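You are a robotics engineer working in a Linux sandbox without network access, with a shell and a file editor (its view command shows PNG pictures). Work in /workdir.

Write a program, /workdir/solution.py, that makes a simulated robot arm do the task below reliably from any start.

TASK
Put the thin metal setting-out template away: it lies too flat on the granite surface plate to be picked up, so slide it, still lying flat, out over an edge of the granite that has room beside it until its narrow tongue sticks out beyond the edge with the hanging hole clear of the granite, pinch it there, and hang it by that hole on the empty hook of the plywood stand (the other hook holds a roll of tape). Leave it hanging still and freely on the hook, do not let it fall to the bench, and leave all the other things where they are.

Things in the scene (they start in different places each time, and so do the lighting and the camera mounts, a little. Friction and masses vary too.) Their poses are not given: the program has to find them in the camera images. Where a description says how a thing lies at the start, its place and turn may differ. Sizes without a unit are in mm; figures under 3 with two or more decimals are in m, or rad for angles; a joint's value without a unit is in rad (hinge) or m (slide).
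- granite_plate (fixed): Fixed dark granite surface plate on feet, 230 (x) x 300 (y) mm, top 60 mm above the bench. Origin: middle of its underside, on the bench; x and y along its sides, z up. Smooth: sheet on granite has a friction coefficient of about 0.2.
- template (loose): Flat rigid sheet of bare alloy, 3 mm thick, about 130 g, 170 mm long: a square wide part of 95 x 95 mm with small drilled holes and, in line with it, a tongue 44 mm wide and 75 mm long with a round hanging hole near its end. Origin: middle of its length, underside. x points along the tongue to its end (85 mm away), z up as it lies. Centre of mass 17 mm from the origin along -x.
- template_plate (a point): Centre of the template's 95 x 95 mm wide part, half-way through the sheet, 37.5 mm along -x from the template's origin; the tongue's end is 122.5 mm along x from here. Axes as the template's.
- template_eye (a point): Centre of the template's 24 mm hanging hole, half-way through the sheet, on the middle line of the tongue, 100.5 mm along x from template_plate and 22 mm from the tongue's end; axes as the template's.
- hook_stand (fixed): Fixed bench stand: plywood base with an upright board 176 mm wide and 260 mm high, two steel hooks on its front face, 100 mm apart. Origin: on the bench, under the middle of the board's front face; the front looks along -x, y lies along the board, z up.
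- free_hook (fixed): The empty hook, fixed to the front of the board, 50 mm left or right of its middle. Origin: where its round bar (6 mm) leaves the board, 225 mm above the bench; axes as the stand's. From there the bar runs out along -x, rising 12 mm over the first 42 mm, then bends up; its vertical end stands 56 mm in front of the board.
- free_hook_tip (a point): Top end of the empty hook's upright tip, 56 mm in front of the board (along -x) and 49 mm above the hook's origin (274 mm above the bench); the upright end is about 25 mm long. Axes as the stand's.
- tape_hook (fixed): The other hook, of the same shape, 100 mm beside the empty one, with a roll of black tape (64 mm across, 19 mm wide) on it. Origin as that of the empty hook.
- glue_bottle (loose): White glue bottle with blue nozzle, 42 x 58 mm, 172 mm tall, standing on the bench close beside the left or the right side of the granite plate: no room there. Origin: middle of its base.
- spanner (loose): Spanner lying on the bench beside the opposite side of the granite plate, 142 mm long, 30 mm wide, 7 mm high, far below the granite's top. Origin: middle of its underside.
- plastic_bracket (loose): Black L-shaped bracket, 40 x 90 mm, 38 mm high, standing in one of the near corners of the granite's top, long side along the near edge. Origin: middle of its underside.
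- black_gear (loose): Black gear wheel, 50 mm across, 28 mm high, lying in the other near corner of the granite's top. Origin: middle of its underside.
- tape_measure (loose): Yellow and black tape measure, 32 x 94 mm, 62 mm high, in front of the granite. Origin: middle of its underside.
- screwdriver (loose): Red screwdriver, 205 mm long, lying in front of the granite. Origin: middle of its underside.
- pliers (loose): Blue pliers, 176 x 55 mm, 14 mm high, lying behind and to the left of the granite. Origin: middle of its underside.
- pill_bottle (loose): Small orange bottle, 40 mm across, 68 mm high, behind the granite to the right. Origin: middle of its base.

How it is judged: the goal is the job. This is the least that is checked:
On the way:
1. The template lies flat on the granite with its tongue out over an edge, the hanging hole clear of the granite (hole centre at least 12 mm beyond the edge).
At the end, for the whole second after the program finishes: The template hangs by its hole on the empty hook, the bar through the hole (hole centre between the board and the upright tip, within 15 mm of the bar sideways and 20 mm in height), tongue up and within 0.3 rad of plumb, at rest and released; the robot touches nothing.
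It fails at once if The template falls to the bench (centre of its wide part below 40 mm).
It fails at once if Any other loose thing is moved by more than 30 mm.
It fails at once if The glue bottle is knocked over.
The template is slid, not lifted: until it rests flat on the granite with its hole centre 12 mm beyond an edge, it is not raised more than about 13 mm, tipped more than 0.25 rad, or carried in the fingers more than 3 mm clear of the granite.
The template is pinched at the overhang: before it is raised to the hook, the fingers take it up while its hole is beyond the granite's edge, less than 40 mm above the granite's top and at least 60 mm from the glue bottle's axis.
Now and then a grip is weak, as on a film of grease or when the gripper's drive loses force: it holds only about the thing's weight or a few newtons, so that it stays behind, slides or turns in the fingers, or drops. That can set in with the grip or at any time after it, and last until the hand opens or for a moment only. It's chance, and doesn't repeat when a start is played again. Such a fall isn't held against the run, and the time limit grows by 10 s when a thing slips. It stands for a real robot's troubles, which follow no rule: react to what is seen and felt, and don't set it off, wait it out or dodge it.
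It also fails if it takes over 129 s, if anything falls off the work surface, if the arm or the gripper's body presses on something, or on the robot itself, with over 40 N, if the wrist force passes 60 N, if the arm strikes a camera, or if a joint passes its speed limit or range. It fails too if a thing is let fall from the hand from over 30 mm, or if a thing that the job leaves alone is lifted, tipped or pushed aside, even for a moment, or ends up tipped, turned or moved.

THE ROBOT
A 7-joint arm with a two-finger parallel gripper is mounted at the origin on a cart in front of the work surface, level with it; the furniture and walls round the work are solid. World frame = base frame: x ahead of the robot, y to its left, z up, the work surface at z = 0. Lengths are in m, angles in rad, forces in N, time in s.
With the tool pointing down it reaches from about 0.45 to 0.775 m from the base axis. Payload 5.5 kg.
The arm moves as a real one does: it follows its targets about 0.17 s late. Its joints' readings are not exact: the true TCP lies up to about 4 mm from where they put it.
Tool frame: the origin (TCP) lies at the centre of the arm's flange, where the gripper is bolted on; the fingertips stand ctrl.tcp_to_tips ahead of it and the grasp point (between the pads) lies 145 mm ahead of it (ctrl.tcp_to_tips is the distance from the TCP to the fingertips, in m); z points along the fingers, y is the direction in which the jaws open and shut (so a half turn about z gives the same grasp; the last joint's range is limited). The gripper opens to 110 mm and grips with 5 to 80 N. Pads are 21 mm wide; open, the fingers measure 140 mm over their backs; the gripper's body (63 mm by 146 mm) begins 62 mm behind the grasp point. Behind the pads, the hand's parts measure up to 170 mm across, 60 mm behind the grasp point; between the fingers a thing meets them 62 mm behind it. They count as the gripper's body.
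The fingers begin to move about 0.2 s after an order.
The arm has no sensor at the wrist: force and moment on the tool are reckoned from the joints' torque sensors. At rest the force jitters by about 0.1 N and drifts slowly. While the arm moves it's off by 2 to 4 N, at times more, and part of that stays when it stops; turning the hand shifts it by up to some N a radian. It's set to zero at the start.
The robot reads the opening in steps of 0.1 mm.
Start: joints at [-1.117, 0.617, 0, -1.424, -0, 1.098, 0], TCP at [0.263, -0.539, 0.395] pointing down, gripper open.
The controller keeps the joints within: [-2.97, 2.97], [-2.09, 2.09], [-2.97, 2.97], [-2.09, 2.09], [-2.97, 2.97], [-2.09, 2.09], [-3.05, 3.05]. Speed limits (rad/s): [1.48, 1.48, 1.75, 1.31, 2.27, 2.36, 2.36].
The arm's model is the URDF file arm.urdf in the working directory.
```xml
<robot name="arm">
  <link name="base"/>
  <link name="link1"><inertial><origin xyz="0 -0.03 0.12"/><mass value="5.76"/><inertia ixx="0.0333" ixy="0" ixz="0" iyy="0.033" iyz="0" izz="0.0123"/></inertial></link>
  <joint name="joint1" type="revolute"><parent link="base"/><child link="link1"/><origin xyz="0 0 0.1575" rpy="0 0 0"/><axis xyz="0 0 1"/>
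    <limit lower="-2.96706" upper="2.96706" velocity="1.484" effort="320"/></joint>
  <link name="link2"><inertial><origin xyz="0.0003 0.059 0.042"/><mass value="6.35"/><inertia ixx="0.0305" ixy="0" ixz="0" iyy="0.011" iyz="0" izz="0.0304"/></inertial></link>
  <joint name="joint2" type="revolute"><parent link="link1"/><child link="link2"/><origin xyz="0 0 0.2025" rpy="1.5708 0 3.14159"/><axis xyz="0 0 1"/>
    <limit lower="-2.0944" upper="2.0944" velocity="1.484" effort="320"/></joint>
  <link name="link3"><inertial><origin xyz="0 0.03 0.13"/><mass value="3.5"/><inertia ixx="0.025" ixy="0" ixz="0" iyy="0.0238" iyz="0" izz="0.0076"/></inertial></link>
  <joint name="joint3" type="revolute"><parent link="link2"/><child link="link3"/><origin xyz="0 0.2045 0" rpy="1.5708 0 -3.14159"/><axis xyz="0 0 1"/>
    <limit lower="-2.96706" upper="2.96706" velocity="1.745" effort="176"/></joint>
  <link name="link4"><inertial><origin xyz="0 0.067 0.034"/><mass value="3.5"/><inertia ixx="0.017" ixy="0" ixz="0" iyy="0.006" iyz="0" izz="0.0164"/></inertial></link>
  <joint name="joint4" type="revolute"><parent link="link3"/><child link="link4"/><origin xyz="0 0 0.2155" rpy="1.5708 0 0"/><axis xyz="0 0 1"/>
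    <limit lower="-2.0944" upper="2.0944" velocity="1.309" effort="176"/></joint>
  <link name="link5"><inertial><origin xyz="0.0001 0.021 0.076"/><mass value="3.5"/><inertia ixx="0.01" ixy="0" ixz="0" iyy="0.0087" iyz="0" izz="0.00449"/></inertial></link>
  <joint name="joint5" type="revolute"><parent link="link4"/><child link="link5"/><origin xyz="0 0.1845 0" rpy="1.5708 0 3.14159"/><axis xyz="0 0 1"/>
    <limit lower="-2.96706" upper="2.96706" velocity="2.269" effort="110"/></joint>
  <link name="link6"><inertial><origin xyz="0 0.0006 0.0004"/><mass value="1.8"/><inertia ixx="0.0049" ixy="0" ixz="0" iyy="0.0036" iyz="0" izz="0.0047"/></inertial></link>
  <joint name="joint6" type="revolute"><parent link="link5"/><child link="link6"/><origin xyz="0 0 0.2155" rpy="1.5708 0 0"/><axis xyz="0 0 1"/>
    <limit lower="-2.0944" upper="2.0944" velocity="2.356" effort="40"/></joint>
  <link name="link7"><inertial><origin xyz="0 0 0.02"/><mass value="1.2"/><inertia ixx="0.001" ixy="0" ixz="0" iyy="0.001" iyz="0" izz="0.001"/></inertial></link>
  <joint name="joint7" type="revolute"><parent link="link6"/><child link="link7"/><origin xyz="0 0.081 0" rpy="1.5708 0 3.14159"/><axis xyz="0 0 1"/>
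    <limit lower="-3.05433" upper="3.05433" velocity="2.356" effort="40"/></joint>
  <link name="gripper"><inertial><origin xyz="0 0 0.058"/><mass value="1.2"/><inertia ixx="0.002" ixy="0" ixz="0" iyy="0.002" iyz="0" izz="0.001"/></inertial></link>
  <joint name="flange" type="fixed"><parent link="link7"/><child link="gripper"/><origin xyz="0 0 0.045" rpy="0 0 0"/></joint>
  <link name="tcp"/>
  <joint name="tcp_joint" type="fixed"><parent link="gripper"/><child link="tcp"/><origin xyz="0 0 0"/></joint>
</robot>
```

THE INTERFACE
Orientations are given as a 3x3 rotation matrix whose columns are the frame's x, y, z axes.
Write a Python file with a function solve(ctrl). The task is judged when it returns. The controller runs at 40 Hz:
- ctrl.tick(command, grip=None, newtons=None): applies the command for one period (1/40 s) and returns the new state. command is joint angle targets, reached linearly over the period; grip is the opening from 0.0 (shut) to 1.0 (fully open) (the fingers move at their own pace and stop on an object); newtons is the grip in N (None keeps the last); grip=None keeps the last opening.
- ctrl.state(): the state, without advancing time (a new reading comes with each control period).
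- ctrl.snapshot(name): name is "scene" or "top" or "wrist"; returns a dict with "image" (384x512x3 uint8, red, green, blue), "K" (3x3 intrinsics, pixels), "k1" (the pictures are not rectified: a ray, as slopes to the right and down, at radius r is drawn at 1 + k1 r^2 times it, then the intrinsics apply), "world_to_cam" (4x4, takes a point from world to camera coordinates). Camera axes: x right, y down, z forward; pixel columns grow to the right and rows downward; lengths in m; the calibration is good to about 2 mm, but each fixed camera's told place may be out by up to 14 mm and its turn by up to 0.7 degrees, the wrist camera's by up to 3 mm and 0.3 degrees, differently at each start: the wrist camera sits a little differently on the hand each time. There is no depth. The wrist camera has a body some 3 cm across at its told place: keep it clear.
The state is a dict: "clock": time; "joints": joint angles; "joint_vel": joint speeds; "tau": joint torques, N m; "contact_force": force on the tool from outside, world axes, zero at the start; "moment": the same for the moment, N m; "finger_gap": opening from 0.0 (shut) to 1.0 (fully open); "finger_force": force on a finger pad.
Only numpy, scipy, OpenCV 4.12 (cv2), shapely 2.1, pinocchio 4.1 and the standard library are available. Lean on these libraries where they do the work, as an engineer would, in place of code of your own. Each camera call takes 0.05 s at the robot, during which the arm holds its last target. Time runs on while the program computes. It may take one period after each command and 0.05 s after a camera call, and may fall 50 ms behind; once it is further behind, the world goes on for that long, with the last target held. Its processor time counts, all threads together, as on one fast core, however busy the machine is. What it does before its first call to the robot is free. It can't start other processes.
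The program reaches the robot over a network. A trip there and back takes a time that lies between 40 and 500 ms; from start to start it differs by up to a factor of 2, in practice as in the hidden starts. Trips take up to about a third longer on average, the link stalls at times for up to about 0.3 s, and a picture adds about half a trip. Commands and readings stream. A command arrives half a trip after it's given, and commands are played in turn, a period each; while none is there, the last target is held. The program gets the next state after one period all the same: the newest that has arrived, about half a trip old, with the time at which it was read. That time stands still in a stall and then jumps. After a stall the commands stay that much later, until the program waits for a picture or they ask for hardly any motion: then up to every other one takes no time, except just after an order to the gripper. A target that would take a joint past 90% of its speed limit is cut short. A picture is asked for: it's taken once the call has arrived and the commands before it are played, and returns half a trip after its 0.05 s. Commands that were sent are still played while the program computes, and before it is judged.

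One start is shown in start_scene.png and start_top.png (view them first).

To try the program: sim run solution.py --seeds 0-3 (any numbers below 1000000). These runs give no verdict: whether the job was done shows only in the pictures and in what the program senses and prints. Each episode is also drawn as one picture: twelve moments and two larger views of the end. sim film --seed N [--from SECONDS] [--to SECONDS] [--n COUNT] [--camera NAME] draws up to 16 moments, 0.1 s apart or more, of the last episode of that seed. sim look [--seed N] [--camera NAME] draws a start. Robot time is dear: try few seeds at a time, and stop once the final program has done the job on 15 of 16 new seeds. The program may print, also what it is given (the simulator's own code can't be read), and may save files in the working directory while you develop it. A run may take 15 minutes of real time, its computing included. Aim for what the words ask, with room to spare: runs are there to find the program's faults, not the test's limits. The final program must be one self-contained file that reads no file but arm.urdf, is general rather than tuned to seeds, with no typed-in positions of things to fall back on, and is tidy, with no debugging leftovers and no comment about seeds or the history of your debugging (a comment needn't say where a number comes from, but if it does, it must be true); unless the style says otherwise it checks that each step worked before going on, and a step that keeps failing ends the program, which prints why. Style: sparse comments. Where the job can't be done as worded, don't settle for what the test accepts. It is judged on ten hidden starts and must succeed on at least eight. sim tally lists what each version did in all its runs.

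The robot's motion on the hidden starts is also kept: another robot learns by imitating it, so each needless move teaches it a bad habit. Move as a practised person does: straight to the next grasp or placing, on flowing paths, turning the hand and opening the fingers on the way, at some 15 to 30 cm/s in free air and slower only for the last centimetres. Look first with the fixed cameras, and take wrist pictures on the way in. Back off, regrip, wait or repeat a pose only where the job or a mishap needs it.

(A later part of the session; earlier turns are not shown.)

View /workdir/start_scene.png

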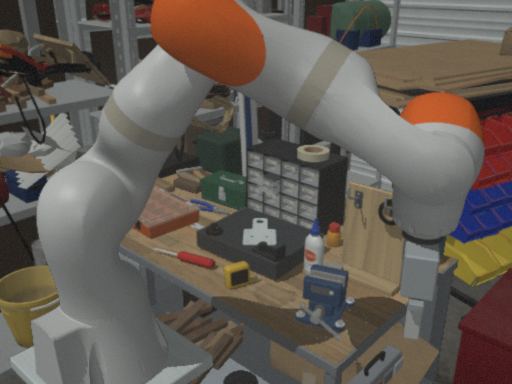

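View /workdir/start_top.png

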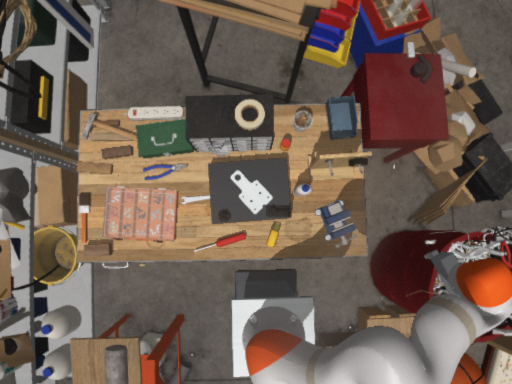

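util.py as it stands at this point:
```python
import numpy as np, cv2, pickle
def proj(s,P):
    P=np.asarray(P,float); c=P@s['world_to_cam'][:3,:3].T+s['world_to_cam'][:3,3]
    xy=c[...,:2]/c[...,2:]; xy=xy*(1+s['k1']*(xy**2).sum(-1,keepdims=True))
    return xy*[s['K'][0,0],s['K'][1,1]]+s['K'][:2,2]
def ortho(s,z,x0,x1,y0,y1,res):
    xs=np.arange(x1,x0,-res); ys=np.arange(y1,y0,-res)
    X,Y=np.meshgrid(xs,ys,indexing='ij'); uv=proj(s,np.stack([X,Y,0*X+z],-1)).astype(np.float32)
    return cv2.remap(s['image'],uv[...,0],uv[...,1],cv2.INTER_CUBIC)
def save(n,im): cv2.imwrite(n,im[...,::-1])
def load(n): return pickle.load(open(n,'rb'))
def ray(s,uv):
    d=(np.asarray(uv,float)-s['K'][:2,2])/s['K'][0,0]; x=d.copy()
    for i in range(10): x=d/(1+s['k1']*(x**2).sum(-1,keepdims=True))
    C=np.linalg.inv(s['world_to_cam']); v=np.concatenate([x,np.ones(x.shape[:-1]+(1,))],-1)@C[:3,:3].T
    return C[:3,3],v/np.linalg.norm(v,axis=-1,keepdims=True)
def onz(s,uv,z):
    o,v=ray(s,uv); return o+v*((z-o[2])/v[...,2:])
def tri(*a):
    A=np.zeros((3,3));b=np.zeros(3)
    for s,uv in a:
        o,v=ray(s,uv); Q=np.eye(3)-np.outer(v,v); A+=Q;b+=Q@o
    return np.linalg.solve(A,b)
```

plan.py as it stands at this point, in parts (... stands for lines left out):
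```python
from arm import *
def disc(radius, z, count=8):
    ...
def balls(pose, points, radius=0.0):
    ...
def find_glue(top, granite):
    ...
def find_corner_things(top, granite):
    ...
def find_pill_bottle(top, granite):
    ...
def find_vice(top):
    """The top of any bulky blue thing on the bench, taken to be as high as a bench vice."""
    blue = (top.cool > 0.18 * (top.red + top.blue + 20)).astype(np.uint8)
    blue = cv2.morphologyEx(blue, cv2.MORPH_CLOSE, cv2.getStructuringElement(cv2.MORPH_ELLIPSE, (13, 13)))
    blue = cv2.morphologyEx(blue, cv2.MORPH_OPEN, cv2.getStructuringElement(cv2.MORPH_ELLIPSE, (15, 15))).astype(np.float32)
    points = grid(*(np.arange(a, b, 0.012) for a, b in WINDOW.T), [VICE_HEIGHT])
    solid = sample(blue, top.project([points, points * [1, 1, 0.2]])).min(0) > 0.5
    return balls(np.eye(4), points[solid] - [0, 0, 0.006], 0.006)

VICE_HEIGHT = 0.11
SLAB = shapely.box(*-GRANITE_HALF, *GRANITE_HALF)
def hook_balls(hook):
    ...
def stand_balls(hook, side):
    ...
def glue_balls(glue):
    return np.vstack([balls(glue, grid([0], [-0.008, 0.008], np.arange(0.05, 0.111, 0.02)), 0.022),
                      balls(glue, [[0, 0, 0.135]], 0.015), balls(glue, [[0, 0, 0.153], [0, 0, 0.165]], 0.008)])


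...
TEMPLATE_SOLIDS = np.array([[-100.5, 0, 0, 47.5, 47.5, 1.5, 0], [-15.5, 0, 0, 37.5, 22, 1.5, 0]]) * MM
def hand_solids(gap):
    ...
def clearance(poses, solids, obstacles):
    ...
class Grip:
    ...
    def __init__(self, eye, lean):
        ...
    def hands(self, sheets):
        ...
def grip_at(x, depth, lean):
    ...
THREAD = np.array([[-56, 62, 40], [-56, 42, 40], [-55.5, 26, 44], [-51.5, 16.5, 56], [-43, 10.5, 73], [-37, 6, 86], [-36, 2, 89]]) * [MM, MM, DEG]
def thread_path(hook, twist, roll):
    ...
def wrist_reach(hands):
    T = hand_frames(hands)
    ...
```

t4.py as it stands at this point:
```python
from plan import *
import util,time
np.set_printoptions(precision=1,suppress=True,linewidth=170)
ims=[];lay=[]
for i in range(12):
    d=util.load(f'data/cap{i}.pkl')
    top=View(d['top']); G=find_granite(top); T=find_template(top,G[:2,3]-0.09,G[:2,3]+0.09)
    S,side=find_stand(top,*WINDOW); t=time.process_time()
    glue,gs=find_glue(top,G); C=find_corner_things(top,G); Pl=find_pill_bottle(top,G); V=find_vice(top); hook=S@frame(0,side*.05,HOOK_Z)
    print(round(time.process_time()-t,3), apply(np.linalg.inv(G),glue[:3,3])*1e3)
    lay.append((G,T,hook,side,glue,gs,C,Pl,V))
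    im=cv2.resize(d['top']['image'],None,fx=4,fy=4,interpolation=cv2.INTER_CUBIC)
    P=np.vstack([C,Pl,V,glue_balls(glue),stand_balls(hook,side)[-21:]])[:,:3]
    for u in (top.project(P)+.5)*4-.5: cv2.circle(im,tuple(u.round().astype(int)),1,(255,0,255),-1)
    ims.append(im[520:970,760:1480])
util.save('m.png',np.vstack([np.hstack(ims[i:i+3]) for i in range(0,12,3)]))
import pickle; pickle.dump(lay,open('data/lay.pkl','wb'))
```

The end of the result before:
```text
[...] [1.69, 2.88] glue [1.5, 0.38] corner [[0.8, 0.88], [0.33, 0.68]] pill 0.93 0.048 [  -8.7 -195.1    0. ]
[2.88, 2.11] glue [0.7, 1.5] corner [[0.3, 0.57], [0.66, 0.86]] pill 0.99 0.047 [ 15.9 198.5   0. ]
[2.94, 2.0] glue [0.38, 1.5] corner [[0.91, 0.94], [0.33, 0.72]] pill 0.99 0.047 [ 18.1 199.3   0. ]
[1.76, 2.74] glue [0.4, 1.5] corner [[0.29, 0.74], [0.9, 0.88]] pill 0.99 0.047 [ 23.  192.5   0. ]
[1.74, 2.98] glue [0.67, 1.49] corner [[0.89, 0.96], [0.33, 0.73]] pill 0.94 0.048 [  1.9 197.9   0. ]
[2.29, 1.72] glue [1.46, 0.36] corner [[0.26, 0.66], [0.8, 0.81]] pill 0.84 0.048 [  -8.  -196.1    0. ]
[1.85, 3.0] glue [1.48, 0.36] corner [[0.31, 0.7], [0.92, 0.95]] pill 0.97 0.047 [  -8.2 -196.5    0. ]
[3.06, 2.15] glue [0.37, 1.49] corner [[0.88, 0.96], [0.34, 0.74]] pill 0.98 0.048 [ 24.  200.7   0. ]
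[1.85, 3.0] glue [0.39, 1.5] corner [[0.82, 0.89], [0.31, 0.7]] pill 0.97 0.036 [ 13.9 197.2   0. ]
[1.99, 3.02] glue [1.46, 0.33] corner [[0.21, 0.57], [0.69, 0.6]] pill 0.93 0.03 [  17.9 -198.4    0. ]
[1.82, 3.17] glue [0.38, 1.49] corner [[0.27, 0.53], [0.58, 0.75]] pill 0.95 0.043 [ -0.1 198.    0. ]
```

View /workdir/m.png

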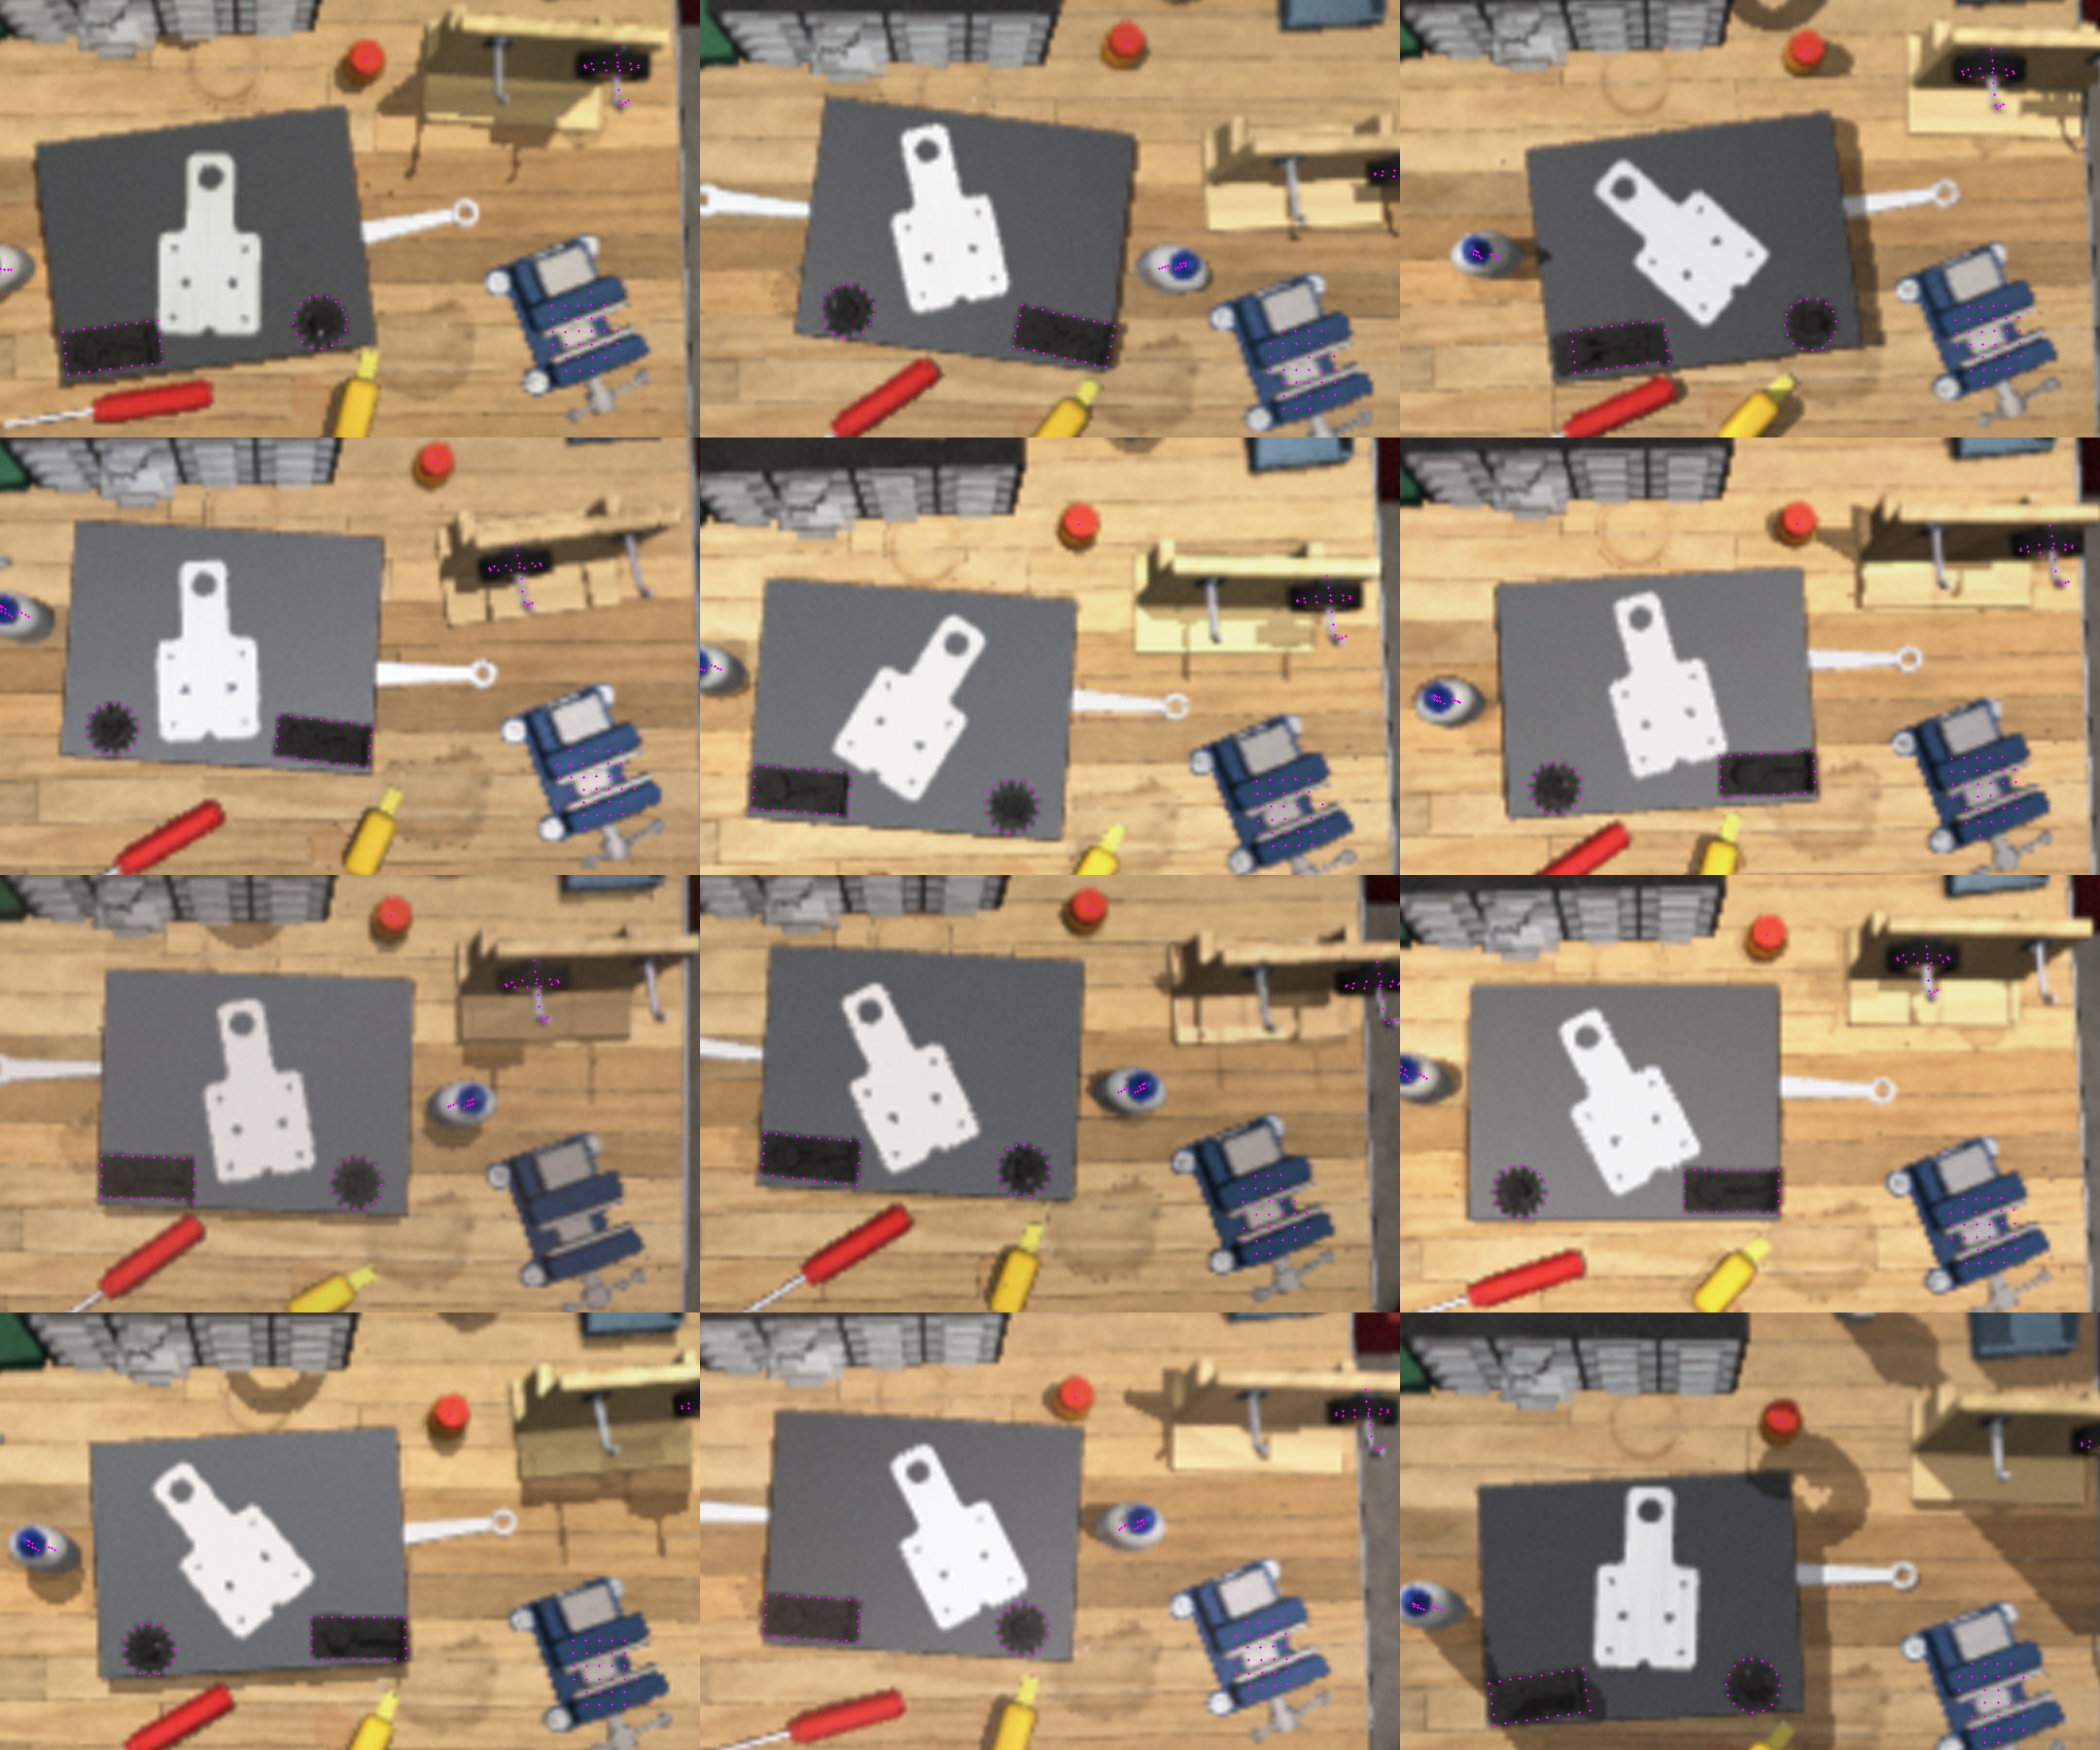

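```bash
cd /workdir; python - <<'E'
s=open('plan.py').read()
a=s.index("    blue = cv2.morphologyEx(blue, cv2.MORPH_CLOSE"); b=s.index("    points = grid(*(np.arange(a, b, 0.012)")
s=s[:a]+'''    count, labels, stats, _ = cv2.connectedComponentsWithStats(cv2.morphologyEx(blue, cv2.MORPH_CLOSE, np.ones((5, 5))))
    blue = np.zeros(labels.shape, np.float32)
    for label in np.flatnonzero(stats[1:, cv2.CC_STAT_AREA] > 400) + 1:
        cv2.fillConvexPoly(blue, cv2.convexHull(cv2.findNonZero((labels == label).astype(np.uint8))), 1)
'''+s[b:]
s=s.replace("grid([0], [-0.008, 0.008], np.arange(0.05, 0.111, 0.02)), 0.022)","grid([0], [0], np.arange(0.04, 0.101, 0.015)), 0.029)")
open('plan.py','w').write(s)
from util import *
o=load('data/ex0.pkl')
f=lambda x,y:((np.array([x%896,y%672])+.5)/1.75-.5)
print('anvil',tri((o[5],f(1440,950)),(o[2],f(372,553))))
E
python t4.py >/dev/null; cat > t5.py <<'E'
from plan import *
import util
np.set_printoptions(precision=0,suppress=True,linewidth=190)
lay=util.load('data/lay.pkl')
G,T,hook,side,glue,gs,C,Pl,V=lay[0]; print(V[V[:,0]<0.6].min(0)*1e3,V[V[:,0]<0.6].max(0)*1e3)
V0=V
lay.append((frame(0.54,0.04,0,-0.1),T,frame(0.62,-0.15,HOOK_Z,-0.12),1,frame(0.54,0.24),1,C+[0.01,-0.08,0,0],Pl,V0))
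lay.append((frame(0.54,0.04,0,0.1),T,frame(0.62,-0.25,HOOK_Z,0.12),-1,frame(0.54,0.24),1,C+[0.01,-0.08,0,0],Pl,V0))
lay.append((frame(0.54,0.08,0,0.),T,frame(0.62,-0.15,HOOK_Z,-0.12),1,frame(0.53,-0.115),-1,C+[0.01,-0.04,0,0],Pl,V0))
lay.append((frame(0.54,0.08,0,0.),T,frame(0.66,-0.15,HOOK_Z,0),1,frame(0.53,-0.135),-1,C+[0.01,-0.04,0,0],Pl,V0))
for n,(G,T,hook,side,glue,gs,C,Pl,V) in enumerate(lay):
    obs=np.vstack([C,Pl,V,glue_balls(glue),stand_balls(hook,side)]); s=-gs
    print(n,'hook',hook[:2,3]*1e3,side,'edge',s)
    for lean in (10,20,30):
        g=grip_at(-0.025,0.003,lean*DEG)
        c=grid(np.arange(0,0.061,0.01),[-0.25,0,0.25])
        sh=np.zeros((len(c),6)); yaw=s*(np.pi/2+c[:,1])
        over=0.048*np.cos(c[:,1])+0.045*np.abs(np.sin(c[:,1]))
        sh[:,:3]=apply(G,np.c_[c[:,0]+0.1*np.cos(yaw),s*(0.15+over),0*over+LYING_Z]); sh[:,3]=yaw+heading(G)
        cl=np.minimum(clearance(hand_frames(g.hands(sh)),hand_solids(0.07),np.vstack([obs,hook_balls(hook)])),clearance(frames(sh),TEMPLATE_SOLIDS,obs))
        out=f'   lean {lean} pick {cl.max()*1e3:.0f} {c[cl.argmax()]*[1e3,100]} straight {cl[1::3].max()*1e3:.0f} | '
        for tw in (0,10,20,30):
            for roll in (0,20):
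                sh=curve(*thread_path(hook,tw*DEG,roll*DEG),samples=12); h=g.hands(sh)
                out+=f' [{tw},{roll}] r{wrist_reach(h).min()*1e3:.0f} h{clearance(hand_frames(h),hand_solids(0.056),np.vstack([obs,hook_balls(hook)])).min()*1e3:.0f} t{clearance(frames(sh),TEMPLATE_SOLIDS,obs).min()*1e3:.0f}'
        print(out)
E
python t5.py
```

```text
anvil [ 0.51279935 -0.24374685  0.10222562]
[ 374. -272.  104.    6.] [ 482. -176.  104.    6.]
0 hook [ 674. -138.] 1 edge -1
   lean 10 pick 25 [20. 25.] straight 11 |  [0,0] r393 h23 t32 [0,20] r393 h13 t32 [10,0] r411 h16 t28 [10,20] r411 h9 t28 [20,0] r440 h12 t19 [20,20] r440 h-3 t19 [30,0] r476 h1 t12 [30,20] r476 h-12 t12
   lean 20 pick 15 [30. 25.] straight 3 |  [0,0] r402 h22 t32 [0,20] r402 h13 t32 [10,0] r418 h15 t28 [10,20] r418 h7 t28 [20,0] r445 h10 t19 [20,20] r445 h-3 t19 [30,0] r480 h1 t12 [30,20] r480 h-12 t12
   lean 30 pick 4 [40. 25.] straight -20 |  [0,0] r423 h21 t32 [0,20] r423 h13 t32 [10,0] r438 h14 t28 [10,20] r438 h6 t28 [20,0] r462 h10 t19 [20,20] r462 h-3 t19 [30,0] r493 h1 t12 [30,20] r493 h-12 t12
1 hook [ 623. -207.] 1 edge 1
   lean 10 pick 74 [60.  0.] straight 74 |  [0,0] r384 h23 t4 [0,20] r384 h13 t-14 [10,0] r414 h16 t2 [10,20] r414 h9 t-16 [20,0] r452 h12 t1 [20,20] r452 h-3 t-15 [30,0] r494 h1 t1 [30,20] r495 h-12 t-5
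   lean 20 pick 74 [60.  0.] straight 74 |  [0,0] r391 h22 t4 [0,20] r391 h13 t-14 [10,0] r419 h15 t2 [10,20] r419 h7 t-16 [20,0] r455 h10 t1 [20,20] r455 h-3 t-15 [30,0] r496 h1 t1 [30,20] r496 h-12 t-5
   lean 30 pick 74 [60.  0.] straight 74 |  [0,0] r410 h21 t4 [0,20] r410 h13 t-14 [10,0] r435 h14 t2 [10,20] r435 h6 t-16 [20,0] r467 h10 t1 [20,20] r467 h-3 t-15 [30,0] r504 h1 t1 [30,20] r504 h-12 t-5
2 hook [ 686. -331.] -1 edge -1
   lean 10 pick 4 [40. 25.] straight -2 |  [0,0] r497 h23 t32 [0,20] r497 h13 t24 [10,0] r528 h16 t28 [10,20] r528 h11 t28 [20,0] r567 h10 t20 [20,20] r567 h9 t20 [30,0] r609 h7 t12 [30,20] r610 h5 t12
   lean 20 pick 2 [40. 25.] straight -4 |  [0,0] r504 h22 t32 [0,20] r504 h13 t24 [10,0] r534 h15 t28 [10,20] r534 h11 t28 [20,0] r571 h9 t20 [20,20] r571 h8 t20 [30,0] r612 h5 t12 [30,20] r612 h6 t12
   lean 30 pick -6 [40. 25.] straight -23 |  [0,0] r523 h21 t32 [0,20] r523 h13 t24 [10,0] r549 h14 t28 [10,20] r549 h11 t28 [20,0] r582 h8 t20 [20,20] r582 h7 t20 [30,0] r619 h4 t12 [30,20] r619 h6 t12
3 hook [ 644. -268.] -1 edge -1
   lean 10 pick 10 [ 0. 25.] straight -20 |  [0,0] r448 h23 t22 [0,20] r448 h13 t19 [10,0] r484 h16 t19 [10,20] r484 h11 t22 [20,0] r525 h10 t17 [20,20] r525 h9 t20 [30,0] r568 h7 t12 [30,20] r570 h5 t12
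   lean 20 pick 17 [10. 25.] straight -11 |  [0,0] r454 h22 t22 [0,20] r454 h13 t19 [10,0] r488 h15 t19 [10,20] r488 h11 t22 [20,0] r527 h9 t17 [20,20] r527 h8 t20 [30,0] r570 h5 t12 [30,20] r570 h6 t12
   lean 30 pick 4 [20. 25.] straight -32 |  [0,0] r471 h21 t22 [0,20] r471 h13 t19 [10,0] r501 h14 t19 [10,20] r501 h11 t22 [20,0] r536 h8 t17 [20,20] r536 h7 t20 [30,0] r575 h4 t12 [30,20] r575 h6 t12
4 hook [ 617. -156.] 1 edge -1
   lean 10 pick 19 [20. 25.] straight -1 |  [0,0] r354 h23 t15 [0,20] r354 h13 t25 [10,0] r380 h16 t17 [10,20] r380 h9 t13 [20,0] r415 h12 t18 [20,20] r415 h-3 t12 [30,0] r456 h1 t12 [30,20] r457 h-12 t12
   lean 20 pick 11 [40. 25.] straight 5 |  [0,0] r361 h22 t15 [0,20] r361 h13 t25 [10,0] r386 h15 t17 [10,20] r386 h7 t13 [20,0] r419 h10 t18 [20,20] r419 h-3 t12 [30,0] r458 h1 t12 [30,20] r458 h-12 t12
   lean 30 pick 1 [50. 25.] straight -9 |  [0,0] r382 h21 t15 [0,20] r382 h13 t25 [10,0] r403 h14 t17 [10,20] r403 h6 t13 [20,0] r432 h10 t18 [20,20] r432 h-3 t12 [30,0] r468 h1 t12 [30,20] r468 h-12 t12
5 hook [ 656. -183.] 1 edge -1
   lean 10 pick 8 [ 0. 25.] straight -1 |  [0,0] r400 h23 t32 [0,20] r400 h13 t26 [10,0] r427 h16 t28 [10,20] r427 h9 t28 [20,0] r462 h12 t19 [20,20] r462 h-3 t19 [30,0] r503 h1 t12 [30,20] r504 h-12 t12
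   lean 20 pick 2 [ 0. 25.] straight -8 |  [0,0] r408 h22 t32 [0,20] r408 h13 t26 [10,0] r433 h15 t28 [10,20] r433 h7 t28 [20,0] r466 h10 t19 [20,20] r466 h-3 t19 [30,0] r506 h1 t12 [30,20] r506 h-12 t12
   lean 30 pick -7 [ 0. 25.] straight -23 |  [0,0] r428 h21 t32 [0,20] r428 h13 t26 [10,0] r450 h14 t28 [10,20] r450 h6 t28 [20,0] r480 h10 t19 [20,20] r480 h-3 t19 [30,0] r515 h1 t12 [30,20] r515 h-12 t12
6 hook [ 668. -286.] -1 edge 1
   lean 10 pick 79 [60.  0.] straight 79 |  [0,0] r478 h23 t32 [0,20] r478 h13 t24 [10,0] r513 h16 t28 [10,20] r513 h11 t28 [20,0] r554 h10 t20 [20,20] r555 h9 t20 [30,0] r598 h7 t12 [30,20] r600 h5 t12
   lean 20 pick 79 [60.  0.] straight 79 |  [0,0] r484 h22 t32 [0,20] r484 h13 t24 [10,0] r518 h15 t28 [10,20] r518 h11 t28 [20,0] r557 h9 t20 [20,20] r557 h8 t20 [30,0] r600 h5 t12 [30,20] r600 h6 t12
   lean 30 pick 79 [60.  0.] straight 79 |  [0,0] r501 h21 t32 [0,20] r501 h13 t24 [10,0] r531 h14 t28 [10,20] r531 h11 t28 [20,0] r566 h8 t20 [20,20] r566 h7 t20 [30,0] r605 h4 t12 [30,20] r605 h6 t12
7 hook [ 650. -219.] 1 edge 1
   lean 10 pick 76 [60.  0.] straight 76 |  [0,0] r413 h23 t17 [0,20] r413 h13 t-9 [10,0] r443 h16 t17 [10,20] r443 h9 t-10 [20,0] r480 h12 t15 [20,20] r480 h-3 t-2 [30,0] r522 h1 t12 [30,20] r523 h-12 t5
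   lean 20 pick 76 [60.  0.] straight 76 |  [0,0] r420 h22 t17 [0,20] r420 h13 t-9 [10,0] r448 h15 t17 [10,20] r448 h7 t-10 [20,0] r484 h10 t15 [20,20] r484 h-3 t-2 [30,0] r524 h1 t12 [30,20] r524 h-12 t5
   lean 30 pick 76 [60.  0.] straight 76 |  [0,0] r439 h21 t17 [0,20] r439 h13 t-9 [10,0] r464 h14 t17 [10,20] r464 h6 t-10 [20,0] r496 h10 t15 [20,20] r496 h-3 t-2 [30,0] r532 h1 t12 [30,20] r532 h-12 t5
8 hook [ 680. -289.] -1 edge -1
   lean 10 pick 19 [20. 25.] straight 8 |  [0,0] r467 h23 t32 [0,20] r467 h13 t24 [10,0] r496 h16 t28 [10,20] r496 h11 t28 [20,0] r533 h10 t20 [20,20] r533 h9 t20 [30,0] r575 h7 t12 [30,20] r576 h5 t12
   lean 20 pick 11 [40. 25.] straight 4 |  [0,0] r475 h22 t32 [0,20] r475 h13 t24 [10,0] r502 h15 t28 [10,20] r502 h11 t28 [20,0] r537 h9 t20 [20,20] r537 h8 t20 [30,0] r578 h5 t12 [30,20] r578 h6 t12
   lean 30 pick 2 [50. 25.] straight -11 |  [0,0] r494 h21 t32 [0,20] r494 h13 t24 [10,0] r518 h14 t28 [10,20] r518 h11 t28 [20,0] r550 h8 t20 [20,20] r550 h7 t20 [30,0] r586 h4 t12 [30,20] r586 h6 t12
9 hook [ 677. -211.] 1 edge -1
   lean 10 pick 16 [10. 25.] straight 1 |  [0,0] r465 h23 t27 [0,20] r465 h13 t31 [10,0] r501 h16 t24 [10,20] r501 h9 t28 [20,0] r543 h12 t19 [20,20] r544 h-3 t19 [30,0] r586 h1 t12 [30,20] r589 h-12 t12
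   lean 20 pick 5 [20. 25.] straight -21 |  [0,0] r471 h22 t27 [0,20] r471 h13 t31 [10,0] r505 h15 t24 [10,20] r505 h7 t28 [20,0] r545 h10 t19 [20,20] r545 h-3 t19 [30,0] r588 h1 t12 [30,20] r588 h-12 t12
   lean 30 pick -3 [40. 25.] straight -18 |  [0,0] r487 h21 t27 [0,20] r487 h13 t31 [10,0] r518 h14 t24 [10,20] r518 h6 t28 [20,0] r554 h10 t19 [20,20] r554 h-3 t19 [30,0] r593 h1 t12 [30,20] r593 h-12 t12
10 hook [ 656. -213.] 1 edge 1
   lean 10 pick 79 [60.  0.] straight 79 |  [0,0] r415 h23 t16 [0,20] r415 h13 t-10 [10,0] r444 h16 t25 [10,20] r444 h9 t-10 [20,0] r481 h12 t19 [20,20] r481 h-3 t-3 [30,0] r522 h1 t12 [30,20] r523 h-12 t4
   lean 20 pick 79 [60.  0.] straight 79 |  [0,0] r422 h22 t16 [0,20] r422 h13 t-10 [10,0] r450 h15 t25 [10,20] r450 h7 t-10 [20,0] r484 h10 t19 [20,20] r484 h-3 t-3 [30,0] r525 h1 t12 [30,20] r525 h-12 t4
   lean 30 pick 79 [60.  0.] straight 79 |  [0,0] r442 h21 t16 [0,20] r442 h13 t-10 [10,0] r466 h14 t25 [10,20] r466 h6 t-10 [20,0] r497 h10 t19 [20,20] r497 h-3 t-3 [30,0] r533 h1 t12 [30,20] r533 h-12 t4
11 hook [ 653. -222.] 1 edge -1
   lean 10 pick 17 [30. 25.] straight 12 |  [0,0] r417 h23 t32 [0,20] r417 h13 t32 [10,0] r447 h16 t28 [10,20] r447 h9 t28 [20,0] r484 h12 t19 [20,20] r484 h-3 t19 [30,0] r526 h1 t12 [30,20] r527 h-12 t12
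   lean 20 pick 6 [40. 25.] straight -2 |  [0,0] r424 h22 t32 [0,20] r424 h13 t32 [10,0] r452 h15 t28 [10,20] r452 h7 t28 [20,0] r488 h10 t19 [20,20] r488 h-3 t19 [30,0] r528 h1 t12 [30,20] r528 h-12 t12
   lean 30 pick -2 [60. 25.] straight -6 |  [0,0] r444 h21 t32 [0,20] r444 h13 t32 [10,0] r468 h14 t28 [10,20] r468 h6 t28 [20,0] r500 h10 t19 [20,20] r500 h-3 t19 [30,0] r536 h1 t12 [30,20] r536 h-12 t12
12 hook [ 620. -150.] 1 edge -1
   lean 10 pick -9 [ 0. 25.] straight -17 |  [0,0] r342 h23 t7 [0,20] r342 h13 t32 [10,0] r359 h16 t12 [10,20] r359 h9 t20 [20,0] r387 h12 t14 [20,20] r387 h-3 t8 [30,0] r424 h1 t12 [30,20] r424 h-12 t8
   lean 20 pick -9 [ 0. 25.] straight -17 |  [0,0] r350 h22 t7 [0,20] r350 h13 t32 [10,0] r366 h15 t12 [10,20] r366 h7 t20 [20,0] r393 h10 t14 [20,20] r393 h-3 t8 [30,0] r427 h1 t12 [30,20] r427 h-12 t8
   lean 30 pick -9 [40. 25.] straight -10 |  [0,0] r372 h21 t7 [0,20] r372 h13 t32 [10,0] r386 h14 t12 [10,20] r386 h6 t20 [20,0] r409 h10 t14 [20,20] r409 h-3 t8 [30,0] r440 h1 t12 [30,20] r440 h-12 t8
13 hook [ 620. -250.] -1 edge -1
   lean 10 pick -17 [ 0. 25.] straight -24 |  [0,0] r431 h23 t15 [0,20] r431 h13 t15 [10,0] r469 h16 t12 [10,20] r470 h11 t16 [20,0] r512 h10 t9 [20,20] r513 h9 t13 [30,0] r555 h7 t12 [30,20] r559 h5 t10
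   lean 20 pick -17 [ 0. 25.] straight -43 |  [0,0] r437 h22 t15 [0,20] r437 h13 t15 [10,0] r473 h15 t12 [10,20] r473 h11 t16 [20,0] r514 h9 t9 [20,20] r514 h8 t13 [30,0] r557 h5 t12 [30,20] r557 h6 t10
   lean 30 pick -7 [ 0. 25.] straight -34 |  [0,0] r452 h21 t15 [0,20] r452 h13 t15 [10,0] r484 h14 t12 [10,20] r484 h11 t16 [20,0] r521 h8 t9 [20,20] r521 h7 t13 [30,0] r561 h4 t12 [30,20] r561 h6 t10
14 hook [ 620. -150.] 1 edge 1
   lean 10 pick 103 [60. 25.] straight 103 |  [0,0] r342 h23 t-22 [0,20] r342 h13 t-22 [10,0] r359 h16 t-22 [10,20] r359 h9 t-23 [20,0] r387 h12 t-28 [20,20] r387 h-3 t-30 [30,0] r424 h1 t-26 [30,20] r424 h-12 t-24
   lean 20 pick 103 [60. 25.] straight 103 |  [0,0] r350 h22 t-22 [0,20] r350 h13 t-22 [10,0] r366 h15 t-22 [10,20] r366 h7 t-23 [20,0] r393 h10 t-28 [20,20] r393 h-3 t-30 [30,0] r427 h1 t-26 [30,20] r427 h-12 t-24
   lean 30 pick 103 [60. 25.] straight 103 |  [0,0] r372 h21 t-22 [0,20] r372 h13 t-22 [10,0] r386 h14 t-22 [10,20] r386 h6 t-23 [20,0] r409 h10 t-28 [20,20] r409 h-3 t-30 [30,0] r440 h1 t-26 [30,20] r440 h-12 t-24
15 hook [ 660. -150.] 1 edge 1
   lean 10 pick 103 [60. 25.] straight 103 |  [0,0] r390 h23 t-15 [0,20] r390 h13 t-18 [10,0] r414 h16 t-17 [10,20] r414 h9 t-16 [20,0] r447 h12 t-18 [20,20] r447 h-3 t-12 [30,0] r486 h1 t-18 [30,20] r487 h-12 t-15
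   lean 20 pick 103 [60. 25.] straight 103 |  [0,0] r398 h22 t-15 [0,20] r398 h13 t-18 [10,0] r420 h15 t-17 [10,20] r420 h7 t-16 [20,0] r452 h10 t-18 [20,20] r452 h-3 t-12 [30,0] r489 h1 t-18 [30,20] r489 h-12 t-15
   lean 30 pick 103 [60. 25.] straight 103 |  [0,0] r419 h21 t-15 [0,20] r419 h13 t-18 [10,0] r438 h14 t-17 [10,20] r438 h6 t-16 [20,0] r466 h10 t-18 [20,20] r466 h-3 t-12 [30,0] r500 h1 t-18 [30,20] r500 h-12 t-15
```

```bash
cd /workdir; cat > t6.py <<'E'
from plan import *
import util
np.set_printoptions(precision=0,suppress=True,linewidth=190)
k=Kinematics(); q=np.array([0,0.6,0,-1.5,0,1.0,0]); k.hand(q); print(k.data.oMi[6].rotation*100)
d=util.load('data/cap0.pkl'); v=View(d['scene']); k.hand(d['state']['joints'])
im=cv2.resize(d['scene']['image'],None,fx=3,fy=3,interpolation=cv2.INTER_CUBIC)
def circ(im,v,p,r):
    u=(v.project(p)+.5)*3-.5; dist=np.linalg.norm(p-v.pose[:3,3]); e=unit(np.cross(p-v.pose[:3,3],[0,0,1])); R=np.linalg.norm(v.project(p+e*r)-v.project(p))*3
    cv2.circle(im,tuple(u.astype(int)),int(R),(255,0,255),1)
for j,p,r in ((6,[0,0,0],.08),(6,[0,0,-.059],.055),(7,[0,0,0],.055)): circ(im,v,apply(k.data.oMi[j].homogeneous,p),r)
o=util.load('data/ex0.pkl'); v=View(o[7]); k.hand(o[6]['q']); im2=cv2.resize(o[7]['image'],None,fx=3,fy=3,interpolation=cv2.INTER_CUBIC)
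for j,p,r in ((6,[0,0,0],.08),(6,[0,0,-.059],.055),(7,[0,0,0],.055)): circ(im2,v,apply(k.data.oMi[j].homogeneous,p),r)
util.save('m.png',np.hstack([im[200:1100,1000:],im2[:900,400:1000]]))
lay=util.load('data/lay.pkl')
names=['fL','fR','body','cam','l7','wrist']
for n,(G,T,hook,side,glue,gs,C,Pl,V) in enumerate(lay):
    if gs<0: continue
    groups=dict(corner=C,vice=V,stand=stand_balls(hook,side),hook=hook_balls(hook),pill=Pl); obs=np.vstack(list(groups.values())); s=-gs
    for lean in (0,10,20):
        g=grip_at(-0.025,0.003,lean*DEG)
        c=grid(np.arange(0,0.071,0.005),[-0.25,0,0.15,0.3,0.45,0.6])
        sh=np.zeros((len(c),6)); yaw=s*(np.pi/2+c[:,1])
        over=0.045*np.cos(c[:,1])+0.045*np.abs(np.sin(c[:,1]))
        sh[:,:3]=apply(G,np.c_[c[:,0]+0.1*np.cos(yaw),s*(0.15+over),0*over+LYING_Z]); sh[:,3]=yaw+heading(G)
        H=hand_frames(g.hands(sh))
        cl=np.minimum(clearance(H,hand_solids(0.07),obs),clearance(frames(sh),TEMPLATE_SOLIDS,obs)); i=cl.argmax()
        L=[(clearance(H[i:i+1],hand_solids(.07)[j:j+1],o)[0],names[j],gn) for j in range(6) for gn,o in groups.items()]+[(clearance(frames(sh[i]),TEMPLATE_SOLIDS,C)[0],'T','corner')]
        print(n,lean,c[i]*[1e3,100],[(round(a*1e3),b,c) for a,b,c in sorted(L)[:4]])
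G,T,hook,side,glue,gs,C,Pl,V=lay[0]
groups=dict(board=stand_balls(hook,side)[:-21],hook2=stand_balls(hook,side)[-21:-12],tape=stand_balls(hook,side)[-12:],hook=hook_balls(hook))
for lean in (0,10,20):
  for tw in (20,30):
    for i,h in enumerate(hand_frames(grip_at(-0.025,0.003,lean*DEG).hands(thread_path(hook,tw*DEG,0)))):
        L=[(clearance(h[None],hand_solids(.056)[j:j+1],o)[0],names[j],gn) for j in range(6) for gn,o in groups.items()]
        if i in(2,4,6): print(lean,tw,i,[(round(a*1e3),b,c) for a,b,c in sorted(L)[:3]])
E
python t6.py
```

View /workdir/m.png

```text
[[ 100.    4.    0.]
 [  -0.    0.  100.]
 [   4. -100.    0.]]
0 0 [30. 45.] [(36, 'body', 'vice'), (38, 'wrist', 'hook'), (41, 'T', 'corner'), (48, 'body', 'hook')]
0 10 [65. 60.] [(33, 'body', 'vice'), (37, 'body', 'hook'), (39, 'wrist', 'hook'), (44, 'l7', 'hook')]
0 20 [65. 45.] [(26, 'body', 'vice'), (26, 'wrist', 'stand'), (34, 'cam', 'vice'), (37, 'body', 'hook')]
2 0 [15.  0.] [(10, 'wrist', 'stand'), (11, 'fR', 'vice'), (15, 'body', 'stand'), (16, 'body', 'vice')]
2 10 [70. 45.] [(9, 'fR', 'vice'), (10, 'body', 'vice'), (10, 'wrist', 'stand'), (13, 'l7', 'stand')]
2 20 [60. 30.] [(3, 'wrist', 'hook'), (5, 'body', 'vice'), (13, 'body', 'stand'), (15, 'l7', 'stand')]
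3 0 [20. 60.] [(21, 'T', 'corner'), (23, 'wrist', 'stand'), (32, 'l7', 'stand'), (34, 'body', 'stand')]
3 10 [35. 60.] [(28, 'wrist', 'stand'), (30, 'body', 'vice'), (31, 'l7', 'stand'), (31, 'body', 'stand')]
3 20 [50. 60.] [(25, 'cam', 'vice'), (26, 'body', 'vice'), (34, 'body', 'stand'), (37, 'l7', 'stand')]
4 0 [25. 45.] [(24, 'body', 'vice'), (24, 'wrist', 'hook'), (34, 'l7', 'hook'), (35, 'fL', 'vice')]
4 10 [25. 30.] [(20, 'body', 'vice'), (21, 'wrist', 'hook'), (25, 'l7', 'hook'), (27, 'body', 'hook')]
4 20 [70. 45.] [(15, 'body', 'vice'), (25, 'l7', 'hook'), (25, 'cam', 'vice'), (26, 'wrist', 'stand')]
5 0 [15. 45.] [(16, 'body', 'vice'), (17, 'T', 'corner'), (23, 'fR', 'vice'), (31, 'wrist', 'hook')]
5 10 [50. 45.] [(11, 'body', 'vice'), (12, 'fR', 'vice'), (20, 'wrist', 'hook'), (21, 'l7', 'hook')]
5 20 [70. 45.] [(3, 'body', 'vice'), (12, 'wrist', 'stand'), (13, 'fR', 'vice'), (25, 'l7', 'hook')]
8 0 [45. 60.] [(34, 'wrist', 'stand'), (34, 'body', 'vice'), (42, 'body', 'stand'), (45, 'T', 'corner')]
8 10 [50. 45.] [(28, 'body', 'vice'), (29, 'wrist', 'stand'), (31, 'body', 'stand'), (34, 'l7', 'stand')]
8 20 [70. 45.] [(24, 'body', 'vice'), (26, 'body', 'stand'), (29, 'wrist', 'hook'), (32, 'l7', 'stand')]
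9 0 [40. 45.] [(34, 'wrist', 'hook'), (35, 'body', 'vice'), (40, 'body', 'hook'), (45, 'l7', 'hook')]
9 10 [55. 60.] [(26, 'body', 'vice'), (29, 'wrist', 'hook'), (41, 'l7', 'hook'), (43, 'body', 'hook')]
9 20 [65. 60.] [(19, 'body', 'vice'), (25, 'cam', 'vice'), (29, 'wrist', 'hook'), (37, 'l7', 'hook')]
11 0 [55. 45.] [(34, 'wrist', 'hook'), (34, 'body', 'vice'), (41, 'body', 'hook'), (45, 'l7', 'hook')]
11 10 [60. 45.] [(22, 'wrist', 'hook'), (24, 'body', 'vice'), (34, 'l7', 'hook'), (41, 'body', 'hook')]
11 20 [70. 45.] [(15, 'body', 'vice'), (20, 'wrist', 'hook'), (28, 'l7', 'hook'), (33, 'cam', 'vice')]
0 20 2 [(14, 'fR', 'board'), (25, 'fL', 'hook'), (25, 'fR', 'hook')]
0 20 4 [(13, 'fR', 'board'), (16, 'body', 'hook2'), (21, 'fL', 'hook')]
0 20 6 [(13, 'fR', 'board'), (15, 'body', 'hook2'), (18, 'fL', 'hook')]
0 30 2 [(11, 'fR', 'board'), (20, 'body', 'hook2'), (23, 'fR', 'hook')]
0 30 4 [(4, 'body', 'hook2'), (7, 'fR', 'board'), (19, 'fL', 'hook')]
0 30 6 [(1, 'body', 'hook2'), (8, 'fR', 'board'), (15, 'fL', 'hook')]
10 20 2 [(13, 'fR', 'board'), (25, 'fL', 'hook'), (25, 'fR', 'hook')]
10 20 4 [(12, 'fR', 'board'), (17, 'body', 'hook2'), (21, 'fL', 'hook')]
10 20 6 [(12, 'fR', 'board'), (13, 'body', 'hook2'), (18, 'fL', 'hook')]
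10 30 2 [(10, 'fR', 'board'), (24, 'fR', 'hook'), (25, 'fL', 'hook')]
10 30 4 [(4, 'body', 'hook2'), (5, 'fR', 'board'), (19, 'fL', 'hook')]
10 30 6 [(1, 'body', 'hook2'), (6, 'fR', 'board'), (15, 'fL', 'hook')]
20 20 2 [(12, 'fR', 'board'), (25, 'fL', 'hook'), (25, 'fR', 'hook')]
20 20 4 [(10, 'fR', 'board'), (18, 'body', 'hook2'), (21, 'fL', 'hook')]
20 20 6 [(11, 'fR', 'board'), (13, 'body', 'hook2'), (18, 'fL', 'hook')]
20 30 2 [(9, 'fR', 'board'), (25, 'fL', 'hook'), (25, 'fR', 'hook')]
20 30 4 [(4, 'fR', 'board'), (4, 'body', 'hook2'), (19, 'fL', 'hook')]
20 30 6 [(1, 'body', 'hook2'), (5, 'fR', 'board'), (15, 'fL', 'hook')]
```

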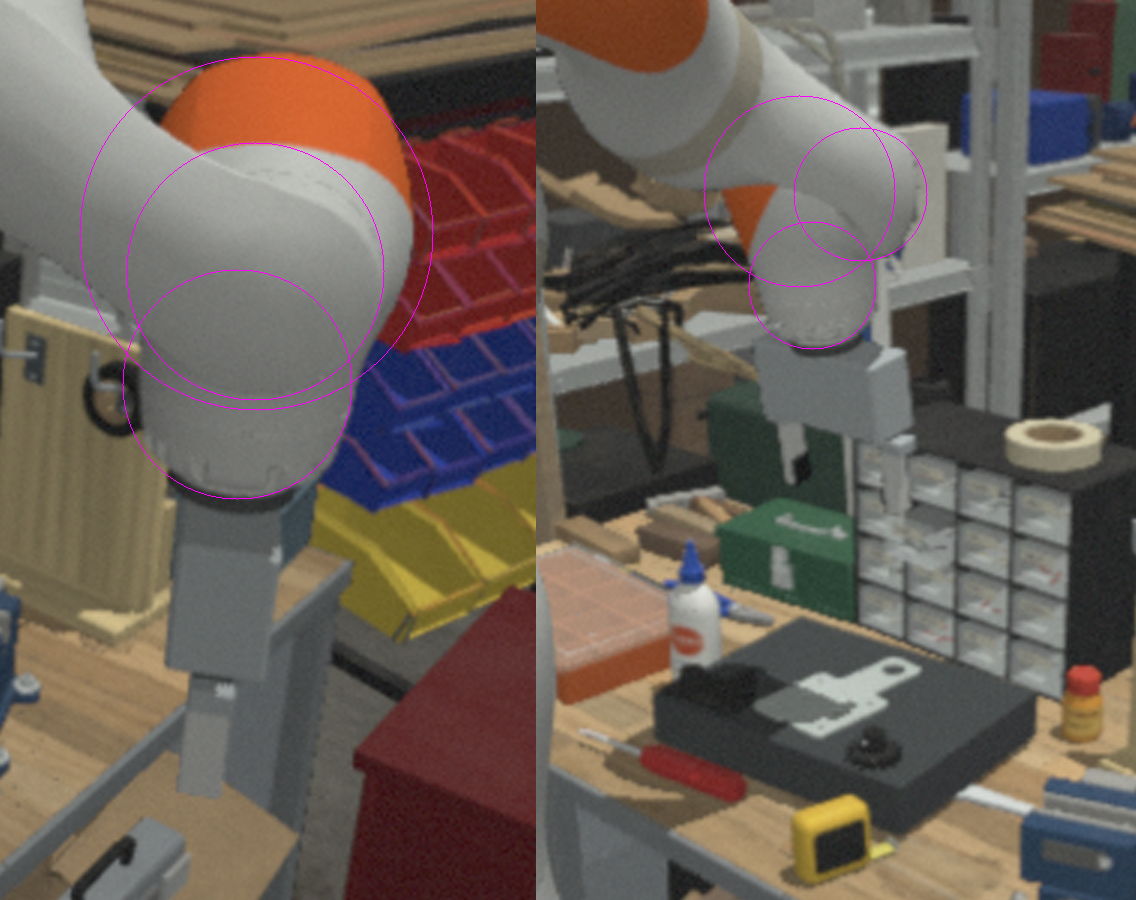

